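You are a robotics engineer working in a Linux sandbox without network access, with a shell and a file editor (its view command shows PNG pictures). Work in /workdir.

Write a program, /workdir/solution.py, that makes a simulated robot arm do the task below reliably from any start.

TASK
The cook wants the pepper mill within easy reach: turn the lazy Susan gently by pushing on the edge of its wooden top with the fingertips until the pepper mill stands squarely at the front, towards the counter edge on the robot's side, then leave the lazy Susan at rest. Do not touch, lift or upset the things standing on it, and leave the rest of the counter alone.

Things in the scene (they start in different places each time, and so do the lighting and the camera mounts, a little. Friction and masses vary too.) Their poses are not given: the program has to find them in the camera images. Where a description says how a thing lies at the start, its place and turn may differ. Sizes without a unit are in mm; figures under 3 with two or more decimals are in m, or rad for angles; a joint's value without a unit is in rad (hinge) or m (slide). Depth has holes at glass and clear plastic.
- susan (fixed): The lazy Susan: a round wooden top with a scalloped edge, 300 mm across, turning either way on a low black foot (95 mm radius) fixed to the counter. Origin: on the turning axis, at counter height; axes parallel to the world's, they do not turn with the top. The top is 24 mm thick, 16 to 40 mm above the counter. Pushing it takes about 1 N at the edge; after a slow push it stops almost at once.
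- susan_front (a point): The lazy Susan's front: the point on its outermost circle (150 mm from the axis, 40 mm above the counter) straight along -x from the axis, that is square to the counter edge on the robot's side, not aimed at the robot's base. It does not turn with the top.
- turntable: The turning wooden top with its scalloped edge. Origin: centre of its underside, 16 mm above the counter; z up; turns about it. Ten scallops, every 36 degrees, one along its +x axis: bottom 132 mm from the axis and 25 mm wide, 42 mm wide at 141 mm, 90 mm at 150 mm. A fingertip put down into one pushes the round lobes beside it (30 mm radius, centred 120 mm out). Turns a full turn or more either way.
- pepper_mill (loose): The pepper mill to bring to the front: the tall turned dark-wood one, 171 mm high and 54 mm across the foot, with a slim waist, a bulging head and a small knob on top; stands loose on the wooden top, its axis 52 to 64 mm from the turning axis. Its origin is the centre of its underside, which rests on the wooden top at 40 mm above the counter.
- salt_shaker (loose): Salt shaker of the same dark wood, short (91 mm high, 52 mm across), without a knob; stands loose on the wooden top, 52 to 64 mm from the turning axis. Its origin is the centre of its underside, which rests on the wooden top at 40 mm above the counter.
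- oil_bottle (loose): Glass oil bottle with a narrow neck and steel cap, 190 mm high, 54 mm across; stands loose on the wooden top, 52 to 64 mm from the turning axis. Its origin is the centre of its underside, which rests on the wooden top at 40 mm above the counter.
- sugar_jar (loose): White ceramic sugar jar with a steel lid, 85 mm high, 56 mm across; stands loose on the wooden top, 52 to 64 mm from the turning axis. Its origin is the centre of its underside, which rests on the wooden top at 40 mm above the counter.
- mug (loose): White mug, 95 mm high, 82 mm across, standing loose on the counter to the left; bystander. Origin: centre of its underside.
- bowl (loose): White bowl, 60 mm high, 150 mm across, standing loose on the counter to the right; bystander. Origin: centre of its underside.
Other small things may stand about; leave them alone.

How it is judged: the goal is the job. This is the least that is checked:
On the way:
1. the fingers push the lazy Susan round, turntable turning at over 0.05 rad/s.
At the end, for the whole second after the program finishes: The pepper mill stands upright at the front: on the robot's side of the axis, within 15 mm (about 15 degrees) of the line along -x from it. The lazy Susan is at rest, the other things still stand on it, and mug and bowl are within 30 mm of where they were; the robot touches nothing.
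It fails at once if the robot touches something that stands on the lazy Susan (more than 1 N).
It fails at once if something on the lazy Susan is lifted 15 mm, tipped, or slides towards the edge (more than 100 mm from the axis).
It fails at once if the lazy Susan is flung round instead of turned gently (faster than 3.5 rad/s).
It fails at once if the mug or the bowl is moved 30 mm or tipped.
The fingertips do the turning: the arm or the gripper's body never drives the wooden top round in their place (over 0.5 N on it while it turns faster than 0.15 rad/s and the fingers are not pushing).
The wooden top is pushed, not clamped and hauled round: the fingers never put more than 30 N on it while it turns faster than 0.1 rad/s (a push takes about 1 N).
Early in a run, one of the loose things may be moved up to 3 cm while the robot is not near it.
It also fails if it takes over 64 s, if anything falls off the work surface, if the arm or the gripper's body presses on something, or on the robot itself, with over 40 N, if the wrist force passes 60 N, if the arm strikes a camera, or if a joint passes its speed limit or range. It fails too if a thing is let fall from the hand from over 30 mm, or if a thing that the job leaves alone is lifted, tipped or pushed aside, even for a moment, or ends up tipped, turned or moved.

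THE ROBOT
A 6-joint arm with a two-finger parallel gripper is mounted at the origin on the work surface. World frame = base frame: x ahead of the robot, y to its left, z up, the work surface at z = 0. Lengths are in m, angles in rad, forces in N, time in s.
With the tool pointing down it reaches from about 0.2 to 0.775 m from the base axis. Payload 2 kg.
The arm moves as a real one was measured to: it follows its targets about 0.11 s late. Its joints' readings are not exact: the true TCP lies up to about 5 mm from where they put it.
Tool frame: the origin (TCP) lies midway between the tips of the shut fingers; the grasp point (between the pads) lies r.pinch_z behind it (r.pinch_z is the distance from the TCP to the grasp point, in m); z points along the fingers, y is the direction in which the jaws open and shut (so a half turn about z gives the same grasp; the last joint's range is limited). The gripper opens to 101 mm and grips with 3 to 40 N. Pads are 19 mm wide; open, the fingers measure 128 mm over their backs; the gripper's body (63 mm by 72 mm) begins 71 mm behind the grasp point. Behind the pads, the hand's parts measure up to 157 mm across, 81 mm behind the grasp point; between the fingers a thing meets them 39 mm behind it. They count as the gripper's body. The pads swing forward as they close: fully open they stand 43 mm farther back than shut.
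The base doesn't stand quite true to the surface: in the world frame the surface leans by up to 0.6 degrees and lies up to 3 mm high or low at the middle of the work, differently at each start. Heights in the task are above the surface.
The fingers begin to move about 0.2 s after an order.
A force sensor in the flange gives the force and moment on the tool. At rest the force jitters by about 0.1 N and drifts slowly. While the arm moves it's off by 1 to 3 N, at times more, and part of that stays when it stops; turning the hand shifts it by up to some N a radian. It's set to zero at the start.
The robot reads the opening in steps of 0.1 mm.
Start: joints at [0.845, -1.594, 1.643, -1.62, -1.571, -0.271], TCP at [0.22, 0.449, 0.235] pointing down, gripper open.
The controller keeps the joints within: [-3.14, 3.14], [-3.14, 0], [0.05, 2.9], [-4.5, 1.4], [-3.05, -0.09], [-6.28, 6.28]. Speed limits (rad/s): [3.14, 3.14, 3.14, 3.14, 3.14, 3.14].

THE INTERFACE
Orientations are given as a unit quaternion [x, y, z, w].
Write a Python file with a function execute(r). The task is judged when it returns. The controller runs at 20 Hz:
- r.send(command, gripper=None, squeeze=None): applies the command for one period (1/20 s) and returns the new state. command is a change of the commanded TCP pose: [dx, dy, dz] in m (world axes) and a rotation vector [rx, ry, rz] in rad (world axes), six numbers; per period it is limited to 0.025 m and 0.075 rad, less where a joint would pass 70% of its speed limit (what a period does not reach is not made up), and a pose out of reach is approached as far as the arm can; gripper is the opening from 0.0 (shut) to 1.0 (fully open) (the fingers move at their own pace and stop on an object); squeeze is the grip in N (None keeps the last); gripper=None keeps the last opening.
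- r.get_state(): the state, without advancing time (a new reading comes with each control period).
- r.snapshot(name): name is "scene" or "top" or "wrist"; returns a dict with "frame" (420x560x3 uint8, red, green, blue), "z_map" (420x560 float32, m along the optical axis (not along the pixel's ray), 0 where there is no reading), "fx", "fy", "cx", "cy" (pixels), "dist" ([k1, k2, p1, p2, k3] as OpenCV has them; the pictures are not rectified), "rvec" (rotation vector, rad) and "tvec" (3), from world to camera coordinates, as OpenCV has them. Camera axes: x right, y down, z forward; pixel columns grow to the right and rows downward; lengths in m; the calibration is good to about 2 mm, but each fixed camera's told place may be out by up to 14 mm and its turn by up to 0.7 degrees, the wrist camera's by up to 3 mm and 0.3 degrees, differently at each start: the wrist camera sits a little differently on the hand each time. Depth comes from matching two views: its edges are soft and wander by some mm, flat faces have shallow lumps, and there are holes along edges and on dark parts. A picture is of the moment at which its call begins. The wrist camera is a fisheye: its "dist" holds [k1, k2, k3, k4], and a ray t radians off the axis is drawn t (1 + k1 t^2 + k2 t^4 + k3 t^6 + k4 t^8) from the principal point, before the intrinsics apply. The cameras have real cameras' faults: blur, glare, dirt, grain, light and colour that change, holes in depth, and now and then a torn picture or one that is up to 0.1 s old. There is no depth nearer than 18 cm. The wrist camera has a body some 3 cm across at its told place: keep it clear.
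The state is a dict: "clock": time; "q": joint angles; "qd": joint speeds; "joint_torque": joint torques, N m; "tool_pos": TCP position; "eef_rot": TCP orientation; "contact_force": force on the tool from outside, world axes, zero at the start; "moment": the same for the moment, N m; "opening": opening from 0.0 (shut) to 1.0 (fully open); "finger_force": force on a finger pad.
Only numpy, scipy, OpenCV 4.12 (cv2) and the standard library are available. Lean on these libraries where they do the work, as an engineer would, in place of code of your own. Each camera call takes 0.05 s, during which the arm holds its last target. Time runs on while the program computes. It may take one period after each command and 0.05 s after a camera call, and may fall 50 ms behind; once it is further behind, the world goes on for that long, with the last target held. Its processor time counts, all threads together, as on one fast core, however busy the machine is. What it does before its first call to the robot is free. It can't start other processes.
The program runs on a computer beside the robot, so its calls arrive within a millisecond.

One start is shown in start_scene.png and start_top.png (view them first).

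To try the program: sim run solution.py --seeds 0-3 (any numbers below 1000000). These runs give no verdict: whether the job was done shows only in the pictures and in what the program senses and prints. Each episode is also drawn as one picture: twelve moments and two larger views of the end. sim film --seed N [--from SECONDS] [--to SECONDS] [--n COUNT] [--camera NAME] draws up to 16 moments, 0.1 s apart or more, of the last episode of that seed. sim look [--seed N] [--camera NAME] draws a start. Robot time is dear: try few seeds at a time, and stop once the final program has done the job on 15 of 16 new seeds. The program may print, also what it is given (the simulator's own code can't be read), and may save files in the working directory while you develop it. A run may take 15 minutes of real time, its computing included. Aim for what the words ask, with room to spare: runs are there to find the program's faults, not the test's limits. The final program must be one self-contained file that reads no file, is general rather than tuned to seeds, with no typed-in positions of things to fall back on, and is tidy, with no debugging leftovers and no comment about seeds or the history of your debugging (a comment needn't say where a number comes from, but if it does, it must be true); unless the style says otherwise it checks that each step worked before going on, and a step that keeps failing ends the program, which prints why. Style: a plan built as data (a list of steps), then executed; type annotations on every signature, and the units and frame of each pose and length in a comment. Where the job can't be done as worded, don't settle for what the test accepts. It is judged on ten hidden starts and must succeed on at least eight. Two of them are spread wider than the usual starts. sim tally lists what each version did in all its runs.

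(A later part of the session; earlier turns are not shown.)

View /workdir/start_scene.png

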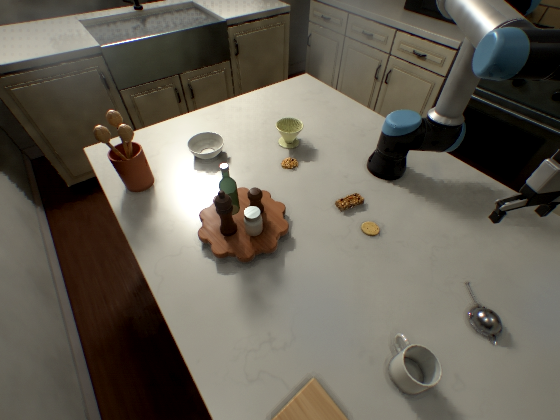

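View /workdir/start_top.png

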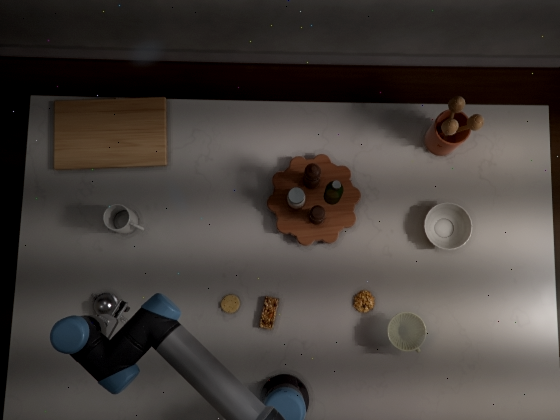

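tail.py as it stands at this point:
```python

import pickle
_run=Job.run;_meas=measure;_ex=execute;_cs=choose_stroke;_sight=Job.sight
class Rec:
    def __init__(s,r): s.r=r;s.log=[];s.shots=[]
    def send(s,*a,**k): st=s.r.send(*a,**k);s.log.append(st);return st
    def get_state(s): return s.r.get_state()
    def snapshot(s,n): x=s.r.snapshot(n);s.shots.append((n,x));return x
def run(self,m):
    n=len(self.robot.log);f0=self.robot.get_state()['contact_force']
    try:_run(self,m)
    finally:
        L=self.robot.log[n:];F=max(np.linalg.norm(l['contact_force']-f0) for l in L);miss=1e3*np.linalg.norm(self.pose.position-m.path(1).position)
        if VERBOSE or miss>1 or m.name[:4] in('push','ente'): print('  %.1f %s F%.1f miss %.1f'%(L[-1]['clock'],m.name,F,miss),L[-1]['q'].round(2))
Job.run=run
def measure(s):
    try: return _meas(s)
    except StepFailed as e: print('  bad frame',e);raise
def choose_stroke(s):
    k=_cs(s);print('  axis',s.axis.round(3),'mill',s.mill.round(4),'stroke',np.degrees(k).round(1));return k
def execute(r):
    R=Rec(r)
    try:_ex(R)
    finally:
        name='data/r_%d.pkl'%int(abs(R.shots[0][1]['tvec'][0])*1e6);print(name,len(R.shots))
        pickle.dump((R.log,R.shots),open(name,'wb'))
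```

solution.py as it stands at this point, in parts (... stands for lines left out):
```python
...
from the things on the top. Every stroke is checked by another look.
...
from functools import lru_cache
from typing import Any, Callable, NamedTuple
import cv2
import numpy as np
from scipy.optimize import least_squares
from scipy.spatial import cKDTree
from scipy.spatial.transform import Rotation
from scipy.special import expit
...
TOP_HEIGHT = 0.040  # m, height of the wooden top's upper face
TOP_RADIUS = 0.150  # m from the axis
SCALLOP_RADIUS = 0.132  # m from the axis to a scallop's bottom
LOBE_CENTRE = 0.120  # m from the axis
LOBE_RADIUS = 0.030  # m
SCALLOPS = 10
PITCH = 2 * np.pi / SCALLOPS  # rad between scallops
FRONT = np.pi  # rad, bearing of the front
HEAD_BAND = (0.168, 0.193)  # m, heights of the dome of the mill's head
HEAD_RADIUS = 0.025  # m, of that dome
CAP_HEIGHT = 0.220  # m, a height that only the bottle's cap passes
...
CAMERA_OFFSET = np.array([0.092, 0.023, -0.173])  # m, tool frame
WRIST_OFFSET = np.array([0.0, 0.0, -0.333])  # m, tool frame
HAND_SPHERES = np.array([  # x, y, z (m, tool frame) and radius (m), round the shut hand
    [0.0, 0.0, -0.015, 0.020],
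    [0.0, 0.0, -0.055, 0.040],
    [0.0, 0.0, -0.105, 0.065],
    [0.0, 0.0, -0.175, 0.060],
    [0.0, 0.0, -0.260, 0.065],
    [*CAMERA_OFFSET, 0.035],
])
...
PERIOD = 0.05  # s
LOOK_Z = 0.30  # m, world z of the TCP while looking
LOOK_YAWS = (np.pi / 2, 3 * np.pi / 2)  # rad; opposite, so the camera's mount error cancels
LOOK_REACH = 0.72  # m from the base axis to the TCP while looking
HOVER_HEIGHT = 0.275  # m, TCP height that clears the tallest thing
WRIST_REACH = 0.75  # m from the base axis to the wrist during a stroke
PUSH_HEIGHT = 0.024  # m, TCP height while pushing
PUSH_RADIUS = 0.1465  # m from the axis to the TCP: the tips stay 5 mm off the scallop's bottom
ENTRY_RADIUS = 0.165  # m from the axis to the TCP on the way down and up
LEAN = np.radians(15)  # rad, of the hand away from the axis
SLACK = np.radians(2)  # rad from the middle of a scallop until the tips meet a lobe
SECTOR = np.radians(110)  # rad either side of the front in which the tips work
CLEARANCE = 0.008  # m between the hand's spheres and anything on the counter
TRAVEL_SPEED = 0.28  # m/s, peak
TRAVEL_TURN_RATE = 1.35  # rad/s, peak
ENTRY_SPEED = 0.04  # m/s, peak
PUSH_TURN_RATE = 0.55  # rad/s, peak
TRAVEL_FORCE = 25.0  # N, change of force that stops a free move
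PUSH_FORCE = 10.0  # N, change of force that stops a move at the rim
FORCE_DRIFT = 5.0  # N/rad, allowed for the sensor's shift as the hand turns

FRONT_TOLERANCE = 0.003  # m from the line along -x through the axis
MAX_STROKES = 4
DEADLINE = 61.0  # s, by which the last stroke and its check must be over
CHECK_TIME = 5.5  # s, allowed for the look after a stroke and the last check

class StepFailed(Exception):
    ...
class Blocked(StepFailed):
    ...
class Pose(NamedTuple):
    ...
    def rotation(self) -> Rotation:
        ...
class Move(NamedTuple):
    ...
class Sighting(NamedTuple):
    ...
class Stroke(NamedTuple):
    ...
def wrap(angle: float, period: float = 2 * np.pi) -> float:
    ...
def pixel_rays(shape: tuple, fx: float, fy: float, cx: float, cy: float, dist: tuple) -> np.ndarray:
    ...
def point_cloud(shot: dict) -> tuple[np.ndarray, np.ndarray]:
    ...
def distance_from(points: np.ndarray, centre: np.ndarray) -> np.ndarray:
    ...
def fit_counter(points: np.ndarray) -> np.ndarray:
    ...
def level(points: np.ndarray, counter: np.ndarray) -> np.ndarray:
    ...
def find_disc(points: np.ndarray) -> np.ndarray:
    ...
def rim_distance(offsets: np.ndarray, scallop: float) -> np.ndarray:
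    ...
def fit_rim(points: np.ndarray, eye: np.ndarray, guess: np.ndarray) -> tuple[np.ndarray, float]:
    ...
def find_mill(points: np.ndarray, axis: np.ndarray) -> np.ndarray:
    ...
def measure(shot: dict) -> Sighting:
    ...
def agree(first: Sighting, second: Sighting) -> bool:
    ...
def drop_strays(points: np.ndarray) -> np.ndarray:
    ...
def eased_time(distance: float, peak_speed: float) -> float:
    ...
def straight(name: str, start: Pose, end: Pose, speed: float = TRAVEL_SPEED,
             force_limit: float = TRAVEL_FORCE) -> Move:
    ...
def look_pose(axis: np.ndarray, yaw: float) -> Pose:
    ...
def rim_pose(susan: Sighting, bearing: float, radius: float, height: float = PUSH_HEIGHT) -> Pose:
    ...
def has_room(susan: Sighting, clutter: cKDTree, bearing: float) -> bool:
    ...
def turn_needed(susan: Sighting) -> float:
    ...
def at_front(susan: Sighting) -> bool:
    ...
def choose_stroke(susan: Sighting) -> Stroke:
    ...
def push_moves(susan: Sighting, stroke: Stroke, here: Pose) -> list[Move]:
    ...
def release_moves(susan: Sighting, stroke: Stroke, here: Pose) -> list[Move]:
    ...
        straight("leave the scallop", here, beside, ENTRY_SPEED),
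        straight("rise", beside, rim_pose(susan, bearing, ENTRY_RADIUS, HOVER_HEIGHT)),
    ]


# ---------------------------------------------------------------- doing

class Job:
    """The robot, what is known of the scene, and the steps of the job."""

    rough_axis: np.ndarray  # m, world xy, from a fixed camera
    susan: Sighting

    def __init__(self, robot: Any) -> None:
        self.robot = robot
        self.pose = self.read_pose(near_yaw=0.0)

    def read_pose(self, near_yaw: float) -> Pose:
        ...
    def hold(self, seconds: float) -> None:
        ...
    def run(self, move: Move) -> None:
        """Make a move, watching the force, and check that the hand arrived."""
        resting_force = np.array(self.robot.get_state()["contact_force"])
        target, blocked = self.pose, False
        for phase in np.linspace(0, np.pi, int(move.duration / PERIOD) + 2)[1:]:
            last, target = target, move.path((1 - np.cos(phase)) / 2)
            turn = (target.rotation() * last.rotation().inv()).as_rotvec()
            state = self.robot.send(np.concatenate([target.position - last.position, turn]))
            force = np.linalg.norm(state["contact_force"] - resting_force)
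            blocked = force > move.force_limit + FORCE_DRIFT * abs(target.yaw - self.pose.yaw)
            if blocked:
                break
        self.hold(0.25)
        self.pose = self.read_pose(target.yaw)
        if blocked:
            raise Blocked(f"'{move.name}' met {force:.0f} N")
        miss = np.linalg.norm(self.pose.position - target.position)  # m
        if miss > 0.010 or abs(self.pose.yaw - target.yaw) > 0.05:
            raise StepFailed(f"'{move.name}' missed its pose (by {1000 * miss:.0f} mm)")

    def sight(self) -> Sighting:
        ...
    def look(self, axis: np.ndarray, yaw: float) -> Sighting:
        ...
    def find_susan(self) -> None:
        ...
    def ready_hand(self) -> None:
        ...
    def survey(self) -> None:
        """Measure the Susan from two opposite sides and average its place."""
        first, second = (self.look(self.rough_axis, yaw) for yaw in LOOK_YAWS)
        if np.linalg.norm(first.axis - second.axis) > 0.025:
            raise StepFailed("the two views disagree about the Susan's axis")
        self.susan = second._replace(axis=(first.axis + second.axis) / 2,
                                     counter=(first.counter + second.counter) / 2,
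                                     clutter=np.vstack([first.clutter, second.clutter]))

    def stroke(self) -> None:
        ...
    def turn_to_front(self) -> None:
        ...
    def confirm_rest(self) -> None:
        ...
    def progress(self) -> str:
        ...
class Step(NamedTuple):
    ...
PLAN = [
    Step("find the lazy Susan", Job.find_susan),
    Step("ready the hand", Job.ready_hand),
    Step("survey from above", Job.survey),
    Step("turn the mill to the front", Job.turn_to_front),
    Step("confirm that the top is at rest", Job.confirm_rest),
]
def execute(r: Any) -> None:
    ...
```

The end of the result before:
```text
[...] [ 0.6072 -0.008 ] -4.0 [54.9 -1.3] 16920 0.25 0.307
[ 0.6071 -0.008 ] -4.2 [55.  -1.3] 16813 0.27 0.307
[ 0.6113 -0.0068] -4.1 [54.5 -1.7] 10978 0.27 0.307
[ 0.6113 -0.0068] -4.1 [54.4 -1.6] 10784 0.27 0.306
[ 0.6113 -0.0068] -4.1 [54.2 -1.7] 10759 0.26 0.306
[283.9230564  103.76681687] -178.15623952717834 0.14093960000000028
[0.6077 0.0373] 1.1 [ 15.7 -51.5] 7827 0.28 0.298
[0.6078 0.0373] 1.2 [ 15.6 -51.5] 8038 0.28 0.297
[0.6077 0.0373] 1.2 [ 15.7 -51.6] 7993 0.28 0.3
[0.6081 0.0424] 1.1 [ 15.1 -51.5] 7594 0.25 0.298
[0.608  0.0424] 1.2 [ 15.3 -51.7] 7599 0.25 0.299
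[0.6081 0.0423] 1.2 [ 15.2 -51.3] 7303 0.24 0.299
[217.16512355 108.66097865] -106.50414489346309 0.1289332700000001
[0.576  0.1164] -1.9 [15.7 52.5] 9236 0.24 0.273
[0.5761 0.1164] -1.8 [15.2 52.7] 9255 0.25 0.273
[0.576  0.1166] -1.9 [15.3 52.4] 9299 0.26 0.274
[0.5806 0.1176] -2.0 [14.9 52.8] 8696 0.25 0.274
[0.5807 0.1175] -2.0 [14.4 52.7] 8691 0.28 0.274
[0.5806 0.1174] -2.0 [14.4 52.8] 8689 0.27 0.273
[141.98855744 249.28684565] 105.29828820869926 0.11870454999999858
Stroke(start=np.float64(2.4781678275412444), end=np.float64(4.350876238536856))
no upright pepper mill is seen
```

```bash
cd /workdir; (cat solution.py; echo VERBOSE=1; cat tail.py) > dev.py; sim run dev.py --seeds 0-2
```

```text
seed 0: ran (31.35 s, 0.25 s of it while the program computed)
  peaks (forces smoothed over 0.04 s; joint_speed as a share of its limit): {'wrist_N': 1.36, 'joint_speed': 0.47}
  printed:
      0.9 rise F2.0 miss 0.1 [ 0.84 -1.59  1.47 -1.45 -1.57 -0.27]
      4.8 go to look F5.5 miss 0.0 [-0.32 -1.43  1.3  -1.44 -1.57 -1.89]
      9.0 go to look F20.0 miss 0.0 [ 0.01 -1.27  1.11 -1.41 -1.57 -4.7 ]
    Stroke 1: the mill is +154.4 degrees from the front, 25.9 mm off the line
      axis [0.573 0.049] mill [0.054  0.0259] stroke [ 97.3 253.7]
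      13.1 go above the scallop F18.8 miss 0.0 [ 0.28 -1.3   1.22 -1.45 -1.83 -1.41]
      14.6 go down beside the rim F4.2 miss 0.0 [ 0.28 -1.19  1.68 -2.02 -1.83 -1.41]
      16.0 enter the scallop F2.1 miss 0.0 [ 0.25 -1.18  1.73 -2.08 -1.83 -1.44]
      24.6 push the top round F18.2 miss 0.1 [-0.58 -1.34  1.94 -2.09 -1.32 -5.02]
      25.8 leave the scallop F2.3 miss 0.1 [-0.62 -1.38  1.94 -2.06 -1.32 -5.03]
      27.4 rise F2.7 miss 0.0 [-0.62 -1.52  1.48 -1.45 -1.32 -5.03]
      29.2 go to look F4.5 miss 0.1 [ 0.01 -1.31  1.15 -1.42 -1.57 -4.7 ]
    Done: the mill is +1.1 degrees from the front, 1.2 mm off the line
    data/r_17138.pkl 9
seed 1: ran (28.62 s, 0.23 s of it while the program computed)
  peaks (forces smoothed over 0.04 s; joint_speed as a share of its limit): {'wrist_N': 1.53, 'joint_speed': 0.46}
  printed:
      0.9 rise F2.1 miss 0.0 [ 0.84 -1.59  1.47 -1.45 -1.57 -0.27]
      5.0 go to look F4.4 miss 0.0 [-0.31 -1.27  1.1  -1.41 -1.57 -1.88]
      9.2 go to look F13.4 miss 0.0 [-0.01 -1.12  0.89 -1.34 -1.57 -4.73]
    Stroke 1: the mill is +103.2 degrees from the front, 54.8 mm off the line
      axis [0.655 0.007] mill [0.0129 0.0548] stroke [111.9 217.2]
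      13.0 go above the scallop F12.2 miss 0.0 [ 0.18 -1.32  1.29 -1.59 -1.83 -1.78]
      14.6 go down beside the rim F2.5 miss 0.0 [ 0.18 -1.19  1.72 -2.15 -1.83 -1.78]
      16.0 enter the scallop F2.2 miss 0.0 [ 0.15 -1.17  1.75 -2.21 -1.83 -1.81]
      22.0 push the top round F9.5 miss 0.2 [-0.56 -1.42  2.1  -2.35 -1.33 -4.33]
      23.2 leave the scallop F2.4 miss 0.2 [-0.59 -1.48  2.13 -2.31 -1.33 -4.33]
      24.8 rise F2.9 miss 0.0 [-0.59 -1.67  1.67 -1.67 -1.33 -4.33]
      26.5 go to look F5.3 miss 0.1 [-0.05 -1.11  0.87 -1.34 -1.57 -4.76]
    Done: the mill is +1.6 degrees from the front, 1.6 mm off the line
    data/r_17058.pkl 9
seed 2: ran (27.01 s, 0.26 s of it while the program computed)
  peaks (forces smoothed over 0.04 s; joint_speed as a share of its limit): {'wrist_N': 2.31, 'joint_speed': 0.38}
  printed:
      0.9 rise F1.7 miss 0.0 [ 0.84 -1.59  1.47 -1.45 -1.57 -0.27]
      4.9 go to look F3.2 miss 0.0 [-0.3  -1.32  1.17 -1.42 -1.57 -1.88]
      9.1 go to look F6.6 miss 0.0 [ 0.   -1.17  0.96 -1.37 -1.57 -4.71]
    Stroke 1: the mill is -106.4 degrees from the front, 51.5 mm off the line
      axis [0.608 0.04 ] mill [ 0.0152 -0.0515] stroke [217.2 108.8]
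      11.2 go above the scallop F3.4 miss 0.1 [-0.59 -1.79  1.77 -1.64 -1.32 -4.37]
      12.7 go down beside the rim F2.1 miss 0.1 [-0.59 -1.6   2.24 -2.29 -1.32 -4.37]
      14.1 enter the scallop F1.6 miss 0.0 [-0.55 -1.53  2.24 -2.38 -1.33 -4.33]
      20.3 push the top round F3.1 miss 0.1 [ 0.23 -1.2   1.8  -2.19 -1.83 -1.68]
      21.5 leave the scallop F2.4 miss 0.1 [ 0.26 -1.24  1.79 -2.16 -1.83 -1.68]
      23.1 rise F2.6 miss 0.0 [ 0.26 -1.38  1.35 -1.57 -1.83 -1.68]
      24.8 go to look F2.9 miss 0.1 [-0.32 -1.37  1.24 -1.43 -1.57 -1.89]
    Done: the mill is -1.9 degrees from the front, 1.7 mm off the line
    data/r_27808.pkl 9
seed 0 drawn, picture: /workdir/pics/film_11_0.png
seed 1 drawn, picture: /workdir/pics/film_11_1.png
seed 2 drawn, picture: /workdir/pics/film_11_2.png
3 run
```

View /workdir/pics/film_11_0.png

```bash
cd /workdir; sim film --seed 0 --from 14.5 --to 26 --n 12 --camera wrist; python3 - <<'E'
import pickle,numpy as np
from scipy.spatial.transform import Rotation as R
L,S=pickle.load(open('data/r_17138.pkl','rb'))
for l in L[::10]: print(round(l['clock'],1),l['q'][[0,5]].round(2),round(np.degrees(R.from_quat(l['eef_rot']).as_euler('ZYX')[0])%360),l['contact_force'].round(1),R.from_quat(l['eef_rot']).inv().apply(l['contact_force']).round(1),round(l['finger_force'],1))
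E
```

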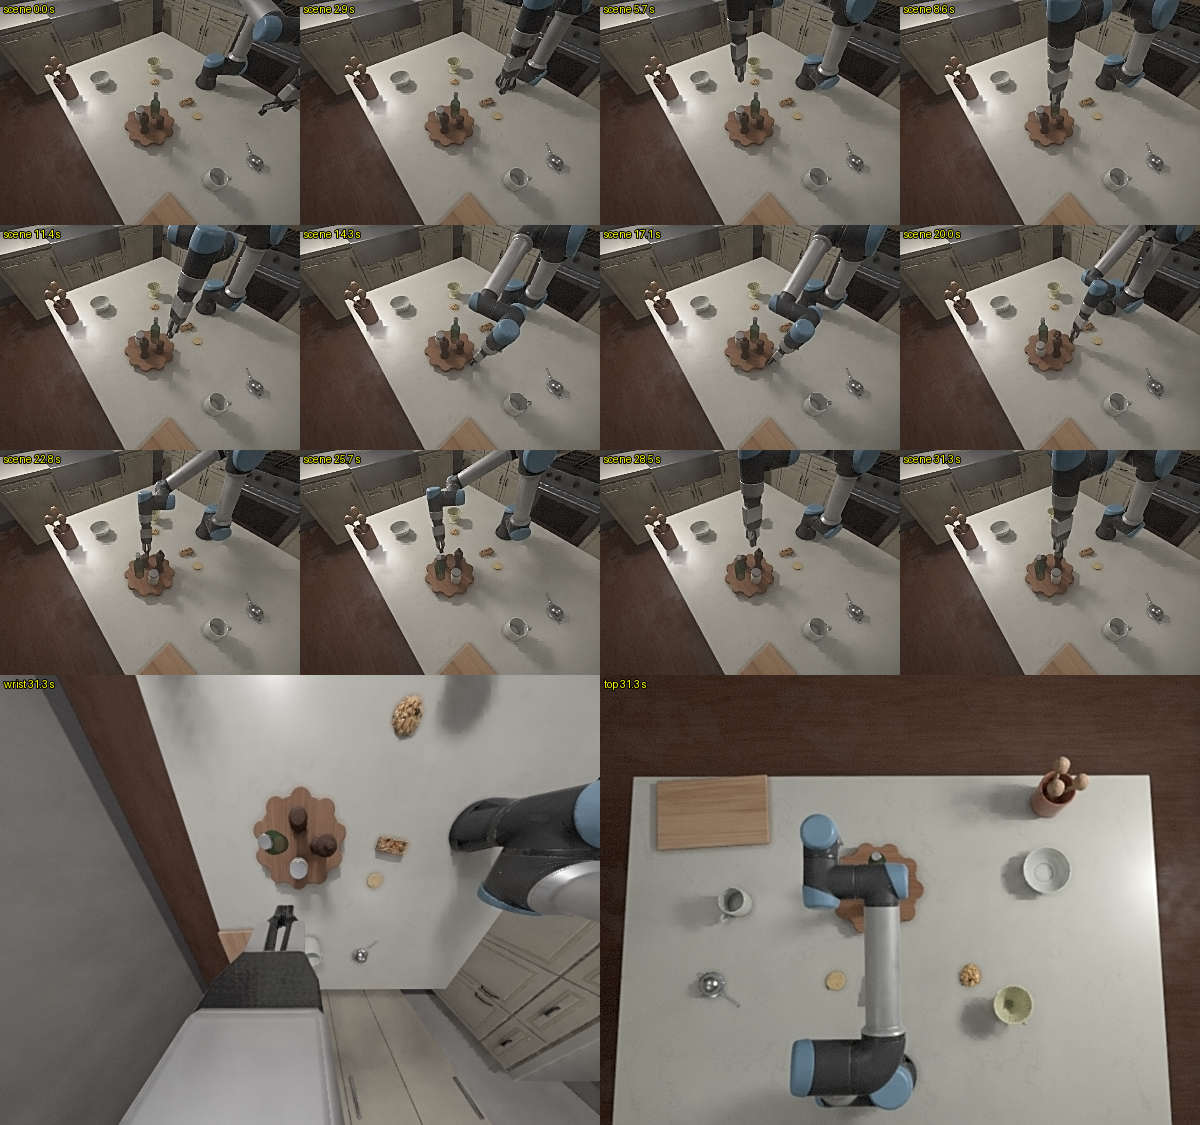

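```text
picture: /workdir/pics/part_0_0.png
0.1 [ 0.84 -0.27] 64 [-0.  -0.1  0.1] [-0.1  0.1 -0.1] 0.0
0.6 [ 0.84 -0.27] 64 [-0.8 -0.4  0.1] [-0.7 -0.5 -0.1] 0.0
1.1 [ 0.84 -0.27] 64 [ 0.1  0.6 -0.5] [ 0.6 -0.1  0.5] 0.0
1.6 [ 0.8  -0.33] 65 [-0.5  2.1 -0.6] [ 1.7 -1.4  0.6] 0.0
2.1 [ 0.63 -0.56] 68 [-1.8  0.7  0.2] [-0.  -2.  -0.2] 0.0
2.6 [ 0.35 -0.93] 73 [-2.6 -0.5 -0.9] [-1.2 -2.3  0.9] 0.0
3.1 [ 0.05 -1.33] 79 [-1.8  1.9  0.3] [ 1.5 -2.1 -0.3] 0.0
3.6 [-0.16 -1.64] 85 [-4.8 -0.2 -2.3] [-0.6 -4.8  2.3] 0.0
4.1 [-0.28 -1.83] 89 [-4.  -0.7 -0.5] [-0.8 -3.9  0.5] 0.0
4.6 [-0.32 -1.89] 90 [-4.4  0.3 -0.2] [ 0.3 -4.4  0.2] 0.0
5.3 [-0.32 -1.9 ] 91 [-4.8 -0.8  0.1] [-0.7 -4.8 -0.1] 0.0
5.8 [-0.29 -2.1 ] 103 [-6.6 -1.2 -0.6] [ 0.4 -6.7  0.6] 0.0
6.3 [-0.24 -2.5 ] 130 [-10.6  -4.7  -0.5] [  3.2 -11.1   0.5] 0.0
6.8 [-0.18 -3.05] 165 [-12.   -9.3  -0.2] [  9.1 -12.1   0.2] 0.0
7.3 [-0.11 -3.64] 203 [ -9.5 -13.5  -0.8] [13.9 -8.8  0.8] 0.0
7.8 [-0.05 -4.17] 236 [ -5.  -16.8   0.5] [16.8 -5.1 -0.5] 0.0
8.3 [-0.01 -4.55] 260 [ -0.4 -18.2  -0.5] [18.  -2.7  0.5] 0.0
8.8 [ 0.01 -4.7 ] 270 [  1.  -17.3  -0.5] [17.2 -1.1  0.5] 0.0
9.5 [ 0.01 -4.7 ] 270 [  0.7 -18.2  -0.5] [18.2 -0.8  0.4] 0.0
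10.0 [ 0.01 -4.5 ] 258 [ -2.7 -18.   -0.5] [18.2 -1.1  0.2] 0.0
10.5 [ 0.01 -4.04] 232 [ -4.3 -16.7  -0.4] [15.8 -6.8 -0.5] 0.0
11.0 [ 0.05 -3.39] 197 [ -8.9 -14.5  -1.2] [ 12.8 -11.3  -0.2] 0.0
11.5 [ 0.13 -2.65] 159 [-10.3  -8.2  -4.3] [  7.4 -11.3   3.1] 0.0
12.0 [ 0.23 -1.98] 126 [-8.6 -4.7 -2.6] [ 1.8 -9.7  2.3] 0.0
12.5 [ 0.27 -1.54] 104 [-6.  -1.2 -1.6] [ 0.7 -6.1  1.5] 0.0
13.0 [ 0.28 -1.41] 97 [-4.7 -1.6 -2.3] [-0.3 -4.9  2.5] 0.0
13.5 [ 0.28 -1.41] 97 [-6.1 -0.3 -0.9] [ 0.7 -6.1  0.8] 0.0
14.0 [ 0.28 -1.41] 97 [-7.2 -0.8  0.7] [-0.1 -7.2 -0.7] 0.0
14.5 [ 0.28 -1.41] 97 [-5.2 -1.3 -2.6] [ 0.1 -5.3  2.6] 0.0
15.0 [ 0.28 -1.41] 97 [-5.7 -0.3 -2.5] [ 1.  -5.7  2.3] 0.0
15.5 [ 0.26 -1.43] 97 [-6.  -0.9 -2.4] [ 0.5 -6.1  2.4] 0.0
16.0 [ 0.25 -1.44] 97 [-5.8  0.3 -2.6] [ 1.7 -5.7  2.2] 0.0
16.5 [ 0.25 -1.45] 98 [-4.8 -0.1 -2.6] [ 1.2 -4.8  2.4] 0.0
17.0 [ 0.26 -1.51] 101 [-5.4 -1.2 -3. ] [ 0.6 -5.6  2.9] 0.3
17.5 [ 0.26 -1.62] 107 [-5.6 -1.1 -3.9] [ 1.6 -5.6  3.6] 0.3
18.0 [ 0.25 -1.78] 116 [-7.7 -1.3 -1.9] [ 2.6 -7.5  1.3] 0.4
18.5 [ 0.22 -1.99] 126 [-7.4 -2.1 -3.4] [ 3.5 -7.2  2.6] 0.4
19.0 [ 0.17 -2.27] 139 [-10.6  -4.1  -3.8] [  6.1 -10.1   2.4] 0.5
19.5 [ 0.06 -2.61] 152 [-11.1  -5.5  -3.4] [  7.9 -10.1   1.4] 0.5
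20.0 [-0.09 -3.  ] 167 [-10.9  -8.8  -2.9] [  9.  -11.1   0.6] 0.6
20.5 [-0.27 -3.43] 181 [-10.5 -10.1  -2.9] [11.2 -9.8  0. ] 0.5
21.0 [-0.44 -3.84] 196 [ -9.4 -12.7  -3.3] [12.9 -9.7 -0.1] 0.4
21.5 [-0.54 -4.19] 210 [ -8.9 -14.3  -2.2] [14.9 -8.  -1.7] 0.4
22.0 [-0.59 -4.46] 222 [ -8.3 -15.4  -1.8] [16.4 -5.8 -2.6] 0.3
22.5 [-0.61 -4.68] 233 [ -6.1 -16.4  -2.5] [16.8 -5.  -1.9] 0.3
23.0 [-0.6  -4.83] 242 [ -5.4 -17.2  -2.2] [17.7 -3.2 -2.5] 0.3
23.5 [-0.59 -4.94] 249 [ -3.7 -17.   -2. ] [17.1 -2.8 -2.5] 0.3
24.0 [-0.59 -5.  ] 253 [ -3.4 -17.4  -2.8] [17.7 -1.9 -1.9] 0.4
24.5 [-0.58 -5.02] 254 [ -2.8 -17.9  -1.5] [17.8 -2.4 -3.3] 0.4
25.0 [-0.59 -5.02] 253 [ -1.7 -17.3  -3.1] [17.3 -3.3 -1.4] 0.0
25.5 [-0.62 -5.02] 252 [ -2.  -16.9  -2.7] [16.8 -3.3 -1.7] 0.0
26.0 [-0.62 -5.03] 252 [ -2.6 -17.1  -2.1] [17.  -2.9 -2.4] 0.0
26.5 [-0.62 -5.03] 252 [ -2.9 -17.6  -3. ] [17.8 -2.8 -1.7] 0.0
27.0 [-0.62 -5.03] 252 [ -3.  -17.6  -1.7] [17.5 -2.7 -2.9] 0.0
27.5 [-0.62 -5.03] 252 [ -2.  -16.9  -3.2] [17.  -3.4 -1.2] 0.0
28.0 [-0.49 -4.95] 255 [ -2.  -18.6  -2.8] [18.7 -2.7 -1. ] 0.0
28.5 [-0.17 -4.78] 265 [ -1.4 -19.2  -1.1] [19.2 -0.4 -0.4] 0.0
29.0 [ 0.01 -4.7 ] 270 [  1.  -16.5  -0.3] [16.5 -1.   0.2] 0.0
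29.6 [ 0.01 -4.7 ] 270 [  0.2 -18.1  -0.6] [18.1 -0.2  0.6] 0.0
```

View /workdir/pics/part_0_0.png

```bash
cd /workdir; cat > f.py <<'E'
import pickle,numpy as np,glob
from scipy.spatial.transform import Rotation as R
for f in glob.glob('data/r_*'):
    L,S=pickle.load(open(f,'rb'))
    t=np.array([l['clock'] for l in L]);q=np.array([l['q'] for l in L]);Rr=R.from_quat([l['eef_rot'] for l in L]);F=Rr.inv().apply([l['contact_force'] for l in L])
    for n,a in [('q6',q[:,5]),('yaw',Rr.as_euler('ZYX')[:,0])]:
        A=np.c_[a*0+1,np.cos(a),np.sin(a)];m=t<12
        e=np.linalg.norm(F-A@np.linalg.lstsq(A[m],F[m],rcond=None)[0],axis=1);print(f,n,e[m].max().round(1),e[~m].max().round(1),e[~m].mean().round(1))
E
python3 f.py
```

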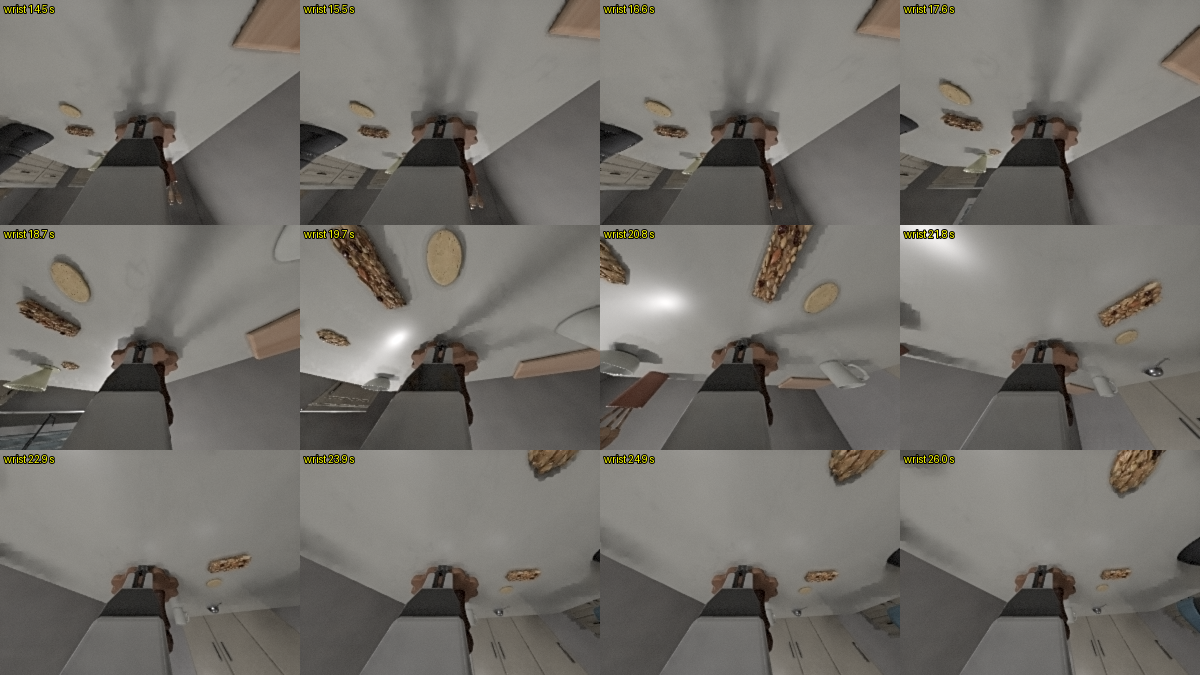

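```text
data/r_17058.pkl q6 4.0 7.2 3.5
data/r_17058.pkl yaw 3.3 4.4 1.9
data/r_17138.pkl q6 4.4 5.8 3.3
data/r_17138.pkl yaw 2.9 4.6 2.3
data/r_27808.pkl q6 2.9 4.2 1.6
data/r_27808.pkl yaw 3.1 4.1 1.4
```

```bash
cd /workdir; python3 - <<'E'
s=open('solution.py').read()
def rep(a,b):
    global s
    assert s.count(a)==1,a
    s=s.replace(a,b)
rep("SLACK = np.radians(2) ","SLACK = np.radians(3.5) ")
rep("FORCE_DRIFT = 5.0  # N/rad, allowed for the sensor's shift as the hand turns","FORCE_SHIFT = 6.0  # N/rad, allowed for the sensor's shift with yaw until it has been measured")
rep("PUSH_FORCE = 10.0","PUSH_FORCE = 12.0")
rep('''class Job:
''','''class ForceSensor:
    """The wrist force, less the shift that comes from turning the hand."""

    def __init__(self) -> None:
        self.samples: list[tuple[np.ndarray, np.ndarray]] = []
        self.shift = np.zeros((3, 3))  # N, tool frame; rows go with 1, cos yaw and sin yaw
        self.unknown_shift = FORCE_SHIFT  # N/rad

    def read(self, state: dict) -> np.ndarray:
        """The force (N, tool frame) in this state."""
        tool = Rotation.from_quat(state["eef_rot"])
        yaw = tool.as_euler("ZYX")[0]
        terms = np.array([1.0, np.cos(yaw), np.sin(yaw)])
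        force = tool.inv().apply(state["contact_force"])
        self.samples.append((terms, force))
        return force - terms @ self.shift

    def calibrate(self) -> None:
        """Fit the shift to the readings so far, which must be free of contact."""
        terms, forces = (np.array(column) for column in zip(*self.samples))
        self.shift = np.linalg.lstsq(terms, forces, rcond=None)[0]
        self.unknown_shift = 0.0


class Job:
''')
rep('''        self.robot = robot
''','''        self.robot = robot
        self.sensor = ForceSensor()
''')
rep('np.array(self.robot.get_state()["contact_force"])','self.sensor.read(self.robot.get_state())')
rep('state["contact_force"] - resting_force','self.sensor.read(state) - resting_force')
rep('FORCE_DRIFT * abs','self.sensor.unknown_shift * abs')
rep('''and average its place."""
        first, second = (self.look(self.rough_axis, yaw) for yaw in LOOK_YAWS)
''','''and average; calibrate the force on the way."""
        first, second = (self.look(self.rough_axis, yaw) for yaw in LOOK_YAWS)
        self.sensor.calibrate()
''')
open('solution.py','w').write(s)
E
cat > tail.py <<'E'

import pickle
_run=Job.run;_meas=measure;_ex=execute;_cs=choose_stroke
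class Rec:
    def __init__(s,r): s.r=r;s.log=[];s.shots=[]
    def send(s,*a,**k): st=s.r.send(*a,**k);s.log.append(st);return st
    def get_state(s): return s.r.get_state()
    def snapshot(s,n): x=s.r.snapshot(n);s.shots.append((n,x));return x
def run(self,m):
    n=len(self.sensor.samples)
    try:_run(self,m)
    finally:
        f=np.array([b-a@self.sensor.shift for a,b in self.sensor.samples[n:]]);F=np.linalg.norm(f-f[0],axis=1).max();miss=1e3*np.linalg.norm(self.pose.position-m.path(1).position)
        if miss>1 or m.name[:4]=='push': print('  %s F%.1f miss %.1f'%(m.name,F,miss))
Job.run=run
def measure(s):
    try: return _meas(s)
    except StepFailed as e: print('  bad frame',e);raise
def choose_stroke(s):
    k=_cs(s);print('  axis',s.axis.round(3),'mill',s.mill.round(4),'stroke',np.degrees(k).round(1));return k
def execute(r):
    R=Rec(r)
    try:_ex(R)
    finally:
        q=np.array([l['q'] for l in R.log])
        name='data/r_%d.pkl'%int(abs(R.shots[0][1]['tvec'][0])*1e6);print(name,len(R.shots),'q3min %.2f q6min %.2f'%(q[:,2].min(),q[:,5].min()))
        pickle.dump((R.log,R.shots),open(name,'wb'))
E
cat solution.py tail.py > dev.py; sim run dev.py --seeds 10-15
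```

```text
seed 10: ran (30.78 s, 0.23 s of it while the program computed)
  peaks (forces smoothed over 0.04 s; joint_speed as a share of its limit): {'wrist_N': 2.07, 'joint_speed': 0.46}
  printed:
    Stroke 1: the mill is +136.5 degrees from the front, 42.1 mm off the line
      axis [ 0.606 -0.072] mill [0.0444 0.0421] stroke [116. 256.]
      push the top round F4.5 miss 0.2
    Done: the mill is -0.9 degrees from the front, 0.9 mm off the line
    data/r_31878.pkl 9 q3min 1.09 q6min -5.20
seed 11: ran (26.16 s, 0.21 s of it while the program computed)
  peaks (forces smoothed over 0.04 s; joint_speed as a share of its limit): {'wrist_N': 1.97, 'joint_speed': 0.38}
  printed:
    Stroke 1: the mill is -86.7 degrees from the front, 54.5 mm off the line
      axis [ 0.621 -0.037] mill [-0.0031 -0.0545] stroke [226.2 136. ]
      push the top round F4.5 miss 0.2
    Done: the mill is -0.2 degrees from the front, 0.2 mm off the line
    data/r_707.pkl 9 q3min 1.08 q6min -4.84
seed 12: ran (30.15 s, 0.2 s of it while the program computed)
  peaks (forces smoothed over 0.04 s; joint_speed as a share of its limit): {'wrist_N': 1.14, 'joint_speed': 0.47}
  printed:
    Stroke 1: the mill is +136.0 degrees from the front, 38.1 mm off the line
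      axis [0.63  0.099] mill [0.0394 0.0381] stroke [111.7 251.2]
      push the top round F2.7 miss 0.1
    Done: the mill is +0.1 degrees from the front, 0.1 mm off the line
    data/r_12030.pkl 9 q3min 0.80 q6min -4.84
seed 13: ran (30.88 s, 0.23 s of it while the program computed)
  peaks (forces smoothed over 0.04 s; joint_speed as a share of its limit): {'wrist_N': 2.28, 'joint_speed': 0.47}
  printed:
    Stroke 1: the mill is +148.4 degrees from the front, 27.6 mm off the line
      axis [0.601 0.128] mill [0.0449 0.0276] stroke [ 98.7 250.6]
      push the top round F4.7 miss 0.1
    Done: the mill is +0.4 degrees from the front, 0.3 mm off the line
    data/r_2979.pkl 9 q3min 0.85 q6min -4.81
seed 14: ran (29.73 s, 0.23 s of it while the program computed)
  peaks (forces smoothed over 0.04 s; joint_speed as a share of its limit): {'wrist_N': 2.07, 'joint_speed': 0.43}
  printed:
    Stroke 1: the mill is +119.1 degrees from the front, 52.5 mm off the line
      axis [ 0.649 -0.078] mill [0.0292 0.0525] stroke [132.8 255.4]
      push the top round F3.0 miss 0.2
    Done: the mill is -0.8 degrees from the front, 0.8 mm off the line
    data/r_28017.pkl 9 q3min 0.91 q6min -5.15
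seed 15: ran (29.27 s, 0.27 s of it while the program computed)
  peaks (forces smoothed over 0.04 s; joint_speed as a share of its limit): {'wrist_N': 1.08, 'joint_speed': 0.47}
  printed:
    Stroke 1: the mill is +129.2 degrees from the front, 42.9 mm off the line
      axis [0.582 0.16 ] mill [0.035  0.0429] stroke [122.9 255.6]
      push the top round F4.3 miss 0.1
    Done: the mill is -0.1 degrees from the front, 0.1 mm off the line
    data/r_1572.pkl 9 q3min 0.97 q6min -4.85
seed 10 drawn, picture: /workdir/pics/film_17_10.png
seed 11 drawn, picture: /workdir/pics/film_17_11.png
seed 12 drawn, picture: /workdir/pics/film_17_12.png
seed 13 drawn, picture: /workdir/pics/film_17_13.png
seed 14 drawn, picture: /workdir/pics/film_17_14.png
seed 15 drawn, picture: /workdir/pics/film_17_15.png
6 run
```

```bash
cd /workdir; cat solution.py tail.py > dev2.py; cat >> dev2.py <<'E'
_pm=push_moves;N=[0]
def push_moves(susan,stroke,here):
    N[0]+=1
    if N[0]==2: stroke=stroke._replace(end=stroke.end+np.copysign(0.12,stroke.end-stroke.start))
    m=_pm(susan,stroke,here)
    if N[0]==1:
        m[-1]=m[-1]._replace(path=lambda s: rim_pose(susan,stroke.start+s*(stroke.end-stroke.start),PUSH_RADIUS-0.02*s))
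    return m
E
sim run dev2.py --seeds 3
```

```text
seed 3: ran (53.6 s, 0.45 s of it while the program computed)
  peaks (forces smoothed over 0.04 s; joint_speed as a share of its limit): {'wrist_N': 12.57, 'joint_speed': 0.41}
  printed:
    Stroke 1: the mill is -178.3 degrees from the front, 1.6 mm off the line
      axis [ 0.609 -0.007] mill [ 0.0544 -0.0016] stroke [283.9 102.1]
      push the top round F12.4 miss 253.7
    Backing off: 'push the top round' met 12 N
    Stroke 2: the mill is -139.5 degrees from the front, 35.4 mm off the line
      axis [ 0.609 -0.007] mill [ 0.0415 -0.0354] stroke [244.9 101.9]
      push the top round F4.4 miss 0.2
    Stroke 3: the mill is +6.5 degrees from the front, 6.1 mm off the line
      axis [ 0.609 -0.007] mill [-0.054   0.0061] stroke [170.8 180.8]
      push the top round F3.4 miss 0.0
    Done: the mill is -1.4 degrees from the front, 1.3 mm off the line
    data/r_21690.pkl 13 q3min 0.80 q6min -5.52
seed 3 drawn, picture: /workdir/pics/film_18_3.png
1 run
```

```bash
cd /workdir; sim run solution.py --seeds 500-504; sim run solution.py --seeds 505-509; sim tally; python3 - <<'E'
import cv2,glob,numpy as np
ims=[]
for s in [*range(10,16),*range(500,510)]:
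    im=cv2.imread(glob.glob(f'pics/film_*_{s}.png')[0])
    t=np.hstack([im[30:225,30:300],im[480:675,930:1200],im[740:935,205:400]]);cv2.putText(t,str(s),(5,185),0,.6,(0,255,255),2);ims.append(t)
cv2.imwrite('a.png',np.vstack([np.hstack(ims[i:i+2]) for i in range(0,16,2)]))
E
```

View /workdir/a.png

```text
seed 500: ran (28.58 s, 0.13 s of it while the program computed)
  peaks (forces smoothed over 0.04 s; joint_speed as a share of its limit): {'wrist_N': 2.77, 'joint_speed': 0.38}
  printed:
    Stroke 1: the mill is -136.9 degrees from the front, 41.4 mm off the line
    Done: the mill is -0.5 degrees from the front, 0.5 mm off the line
seed 501: ran (25.7 s, 0.15 s of it while the program computed)
  peaks (forces smoothed over 0.04 s; joint_speed as a share of its limit): {'wrist_N': 1.97, 'joint_speed': 0.37}
  printed:
    Stroke 1: the mill is -79.1 degrees from the front, 60.8 mm off the line
    Done: the mill is +0.0 degrees from the front, 0.0 mm off the line
seed 502: ran (29.5 s, 0.1 s of it while the program computed)
  peaks (forces smoothed over 0.04 s; joint_speed as a share of its limit): {'wrist_N': 1.96, 'joint_speed': 0.46}
  printed:
    Stroke 1: the mill is +125.6 degrees from the front, 50.4 mm off the line
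    Done: the mill is -1.0 degrees from the front, 1.1 mm off the line
seed 503: ran (28.44 s, 0.14 s of it while the program computed)
  peaks (forces smoothed over 0.04 s; joint_speed as a share of its limit): {'wrist_N': 1.14, 'joint_speed': 0.47}
  printed:
    Stroke 1: the mill is +99.8 degrees from the front, 56.0 mm off the line
    Done: the mill is +0.1 degrees from the front, 0.1 mm off the line
seed 504: ran (28.74 s, 0.19 s of it while the program computed)
  peaks (forces smoothed over 0.04 s; joint_speed as a share of its limit): {'wrist_N': 1.46, 'joint_speed': 0.45}
  printed:
    Stroke 1: the mill is +92.8 degrees from the front, 61.6 mm off the line
    Done: the mill is -0.1 degrees from the front, 0.1 mm off the line
seed 500 drawn, picture: /workdir/pics/film_23_500.png
seed 501 drawn, picture: /workdir/pics/film_23_501.png
seed 502 drawn, picture: /workdir/pics/film_23_502.png
seed 503 drawn, picture: /workdir/pics/film_23_503.png
seed 504 drawn, picture: /workdir/pics/film_23_504.png
5 run
seed 505: ran (25.49 s, 0.19 s of it while the program computed)
  peaks (forces smoothed over 0.04 s; joint_speed as a share of its limit): {'wrist_N': 1.95, 'joint_speed': 0.38}
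  printed:
    Stroke 1: the mill is -86.9 degrees from the front, 56.6 mm off the line
    Done: the mill is +0.4 degrees from the front, 0.4 mm off the line
seed 506: ran (25.72 s, 0.22 s of it while the program computed)
  peaks (forces smoothed over 0.04 s; joint_speed as a share of its limit): {'wrist_N': 1.21, 'joint_speed': 0.44}
  printed:
    Stroke 1: the mill is +65.5 degrees from the front, 50.6 mm off the line
    Done: the mill is -0.9 degrees from the front, 0.8 mm off the line
seed 507: ran (32.48 s, 0.13 s of it while the program computed)
  peaks (forces smoothed over 0.04 s; joint_speed as a share of its limit): {'wrist_N': 1.4, 'joint_speed': 0.46}
  printed:
    Stroke 1: the mill is +160.2 degrees from the front, 18.5 mm off the line
    Done: the mill is -0.2 degrees from the front, 0.2 mm off the line
seed 508: ran (27.29 s, 0.14 s of it while the program computed)
  peaks (forces smoothed over 0.04 s; joint_speed as a share of its limit): {'wrist_N': 3.08, 'joint_speed': 0.44}
  printed:
    Stroke 1: the mill is +80.8 degrees from the front, 56.4 mm off the line
    Done: the mill is -0.5 degrees from the front, 0.5 mm off the line
seed 509: ran (25.34 s, 0.14 s of it while the program computed)
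  peaks (forces smoothed over 0.04 s; joint_speed as a share of its limit): {'wrist_N': 2.04, 'joint_speed': 0.38}
  printed:
    Stroke 1: the mill is -89.1 degrees from the front, 55.8 mm off the line
    Done: the mill is +0.2 degrees from the front, 0.2 mm off the line
seed 505 drawn, picture: /workdir/pics/film_28_505.png
seed 506 drawn, picture: /workdir/pics/film_28_506.png
seed 507 drawn, picture: /workdir/pics/film_28_507.png
seed 508 drawn, picture: /workdir/pics/film_28_508.png
seed 509 drawn, picture: /workdir/pics/film_28_509.png
5 run
version 1, probe.py: 4 runs, on seeds 0-3; peak wrist force 0 N, highest fall 0 mm, largest shift of a thing to be left alone 0 mm
version 2, probe2.py: 4 runs, on seeds 1-4; peak wrist force 0 N, highest fall 0 mm, largest shift of a thing to be left alone 0 mm
version 3, dev.py: 3 runs, on seeds 0-2; peak wrist force 2 N, highest fall 0 mm, largest shift of a thing to be left alone 0 mm
version 4, dev.py: 6 runs, on seeds 10-15; peak wrist force 2 N, highest fall 0 mm, largest shift of a thing to be left alone 0 mm
version 5, dev2.py: 1 runs, on seeds 3; peak wrist force 13 N, highest fall 0 mm, largest shift of a thing to be left alone 0 mm
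version 6, solution.py as it stands: 10 runs, on seeds 500-509; peak wrist force 3 N, highest fall 0 mm, largest shift of a thing to be left alone 0 mm
```

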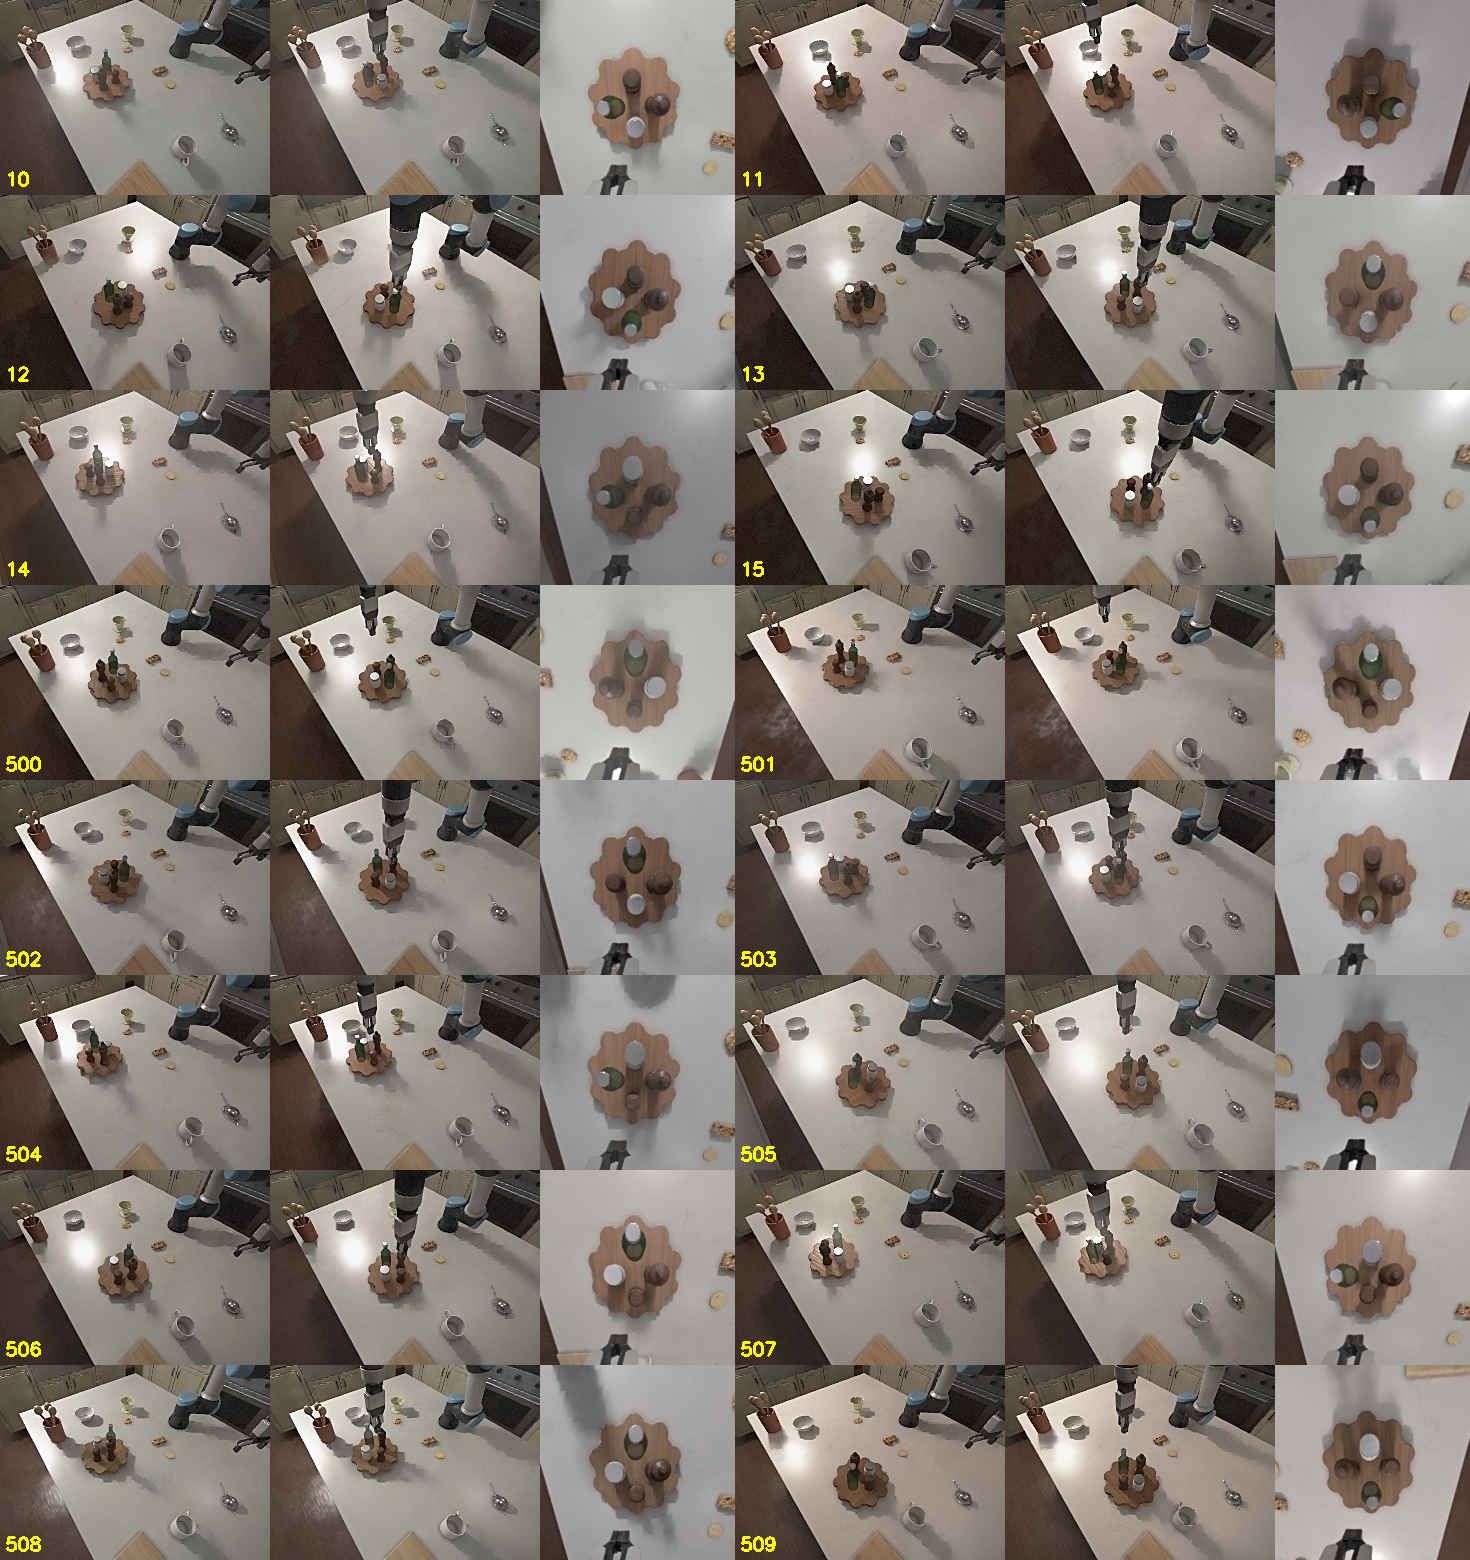

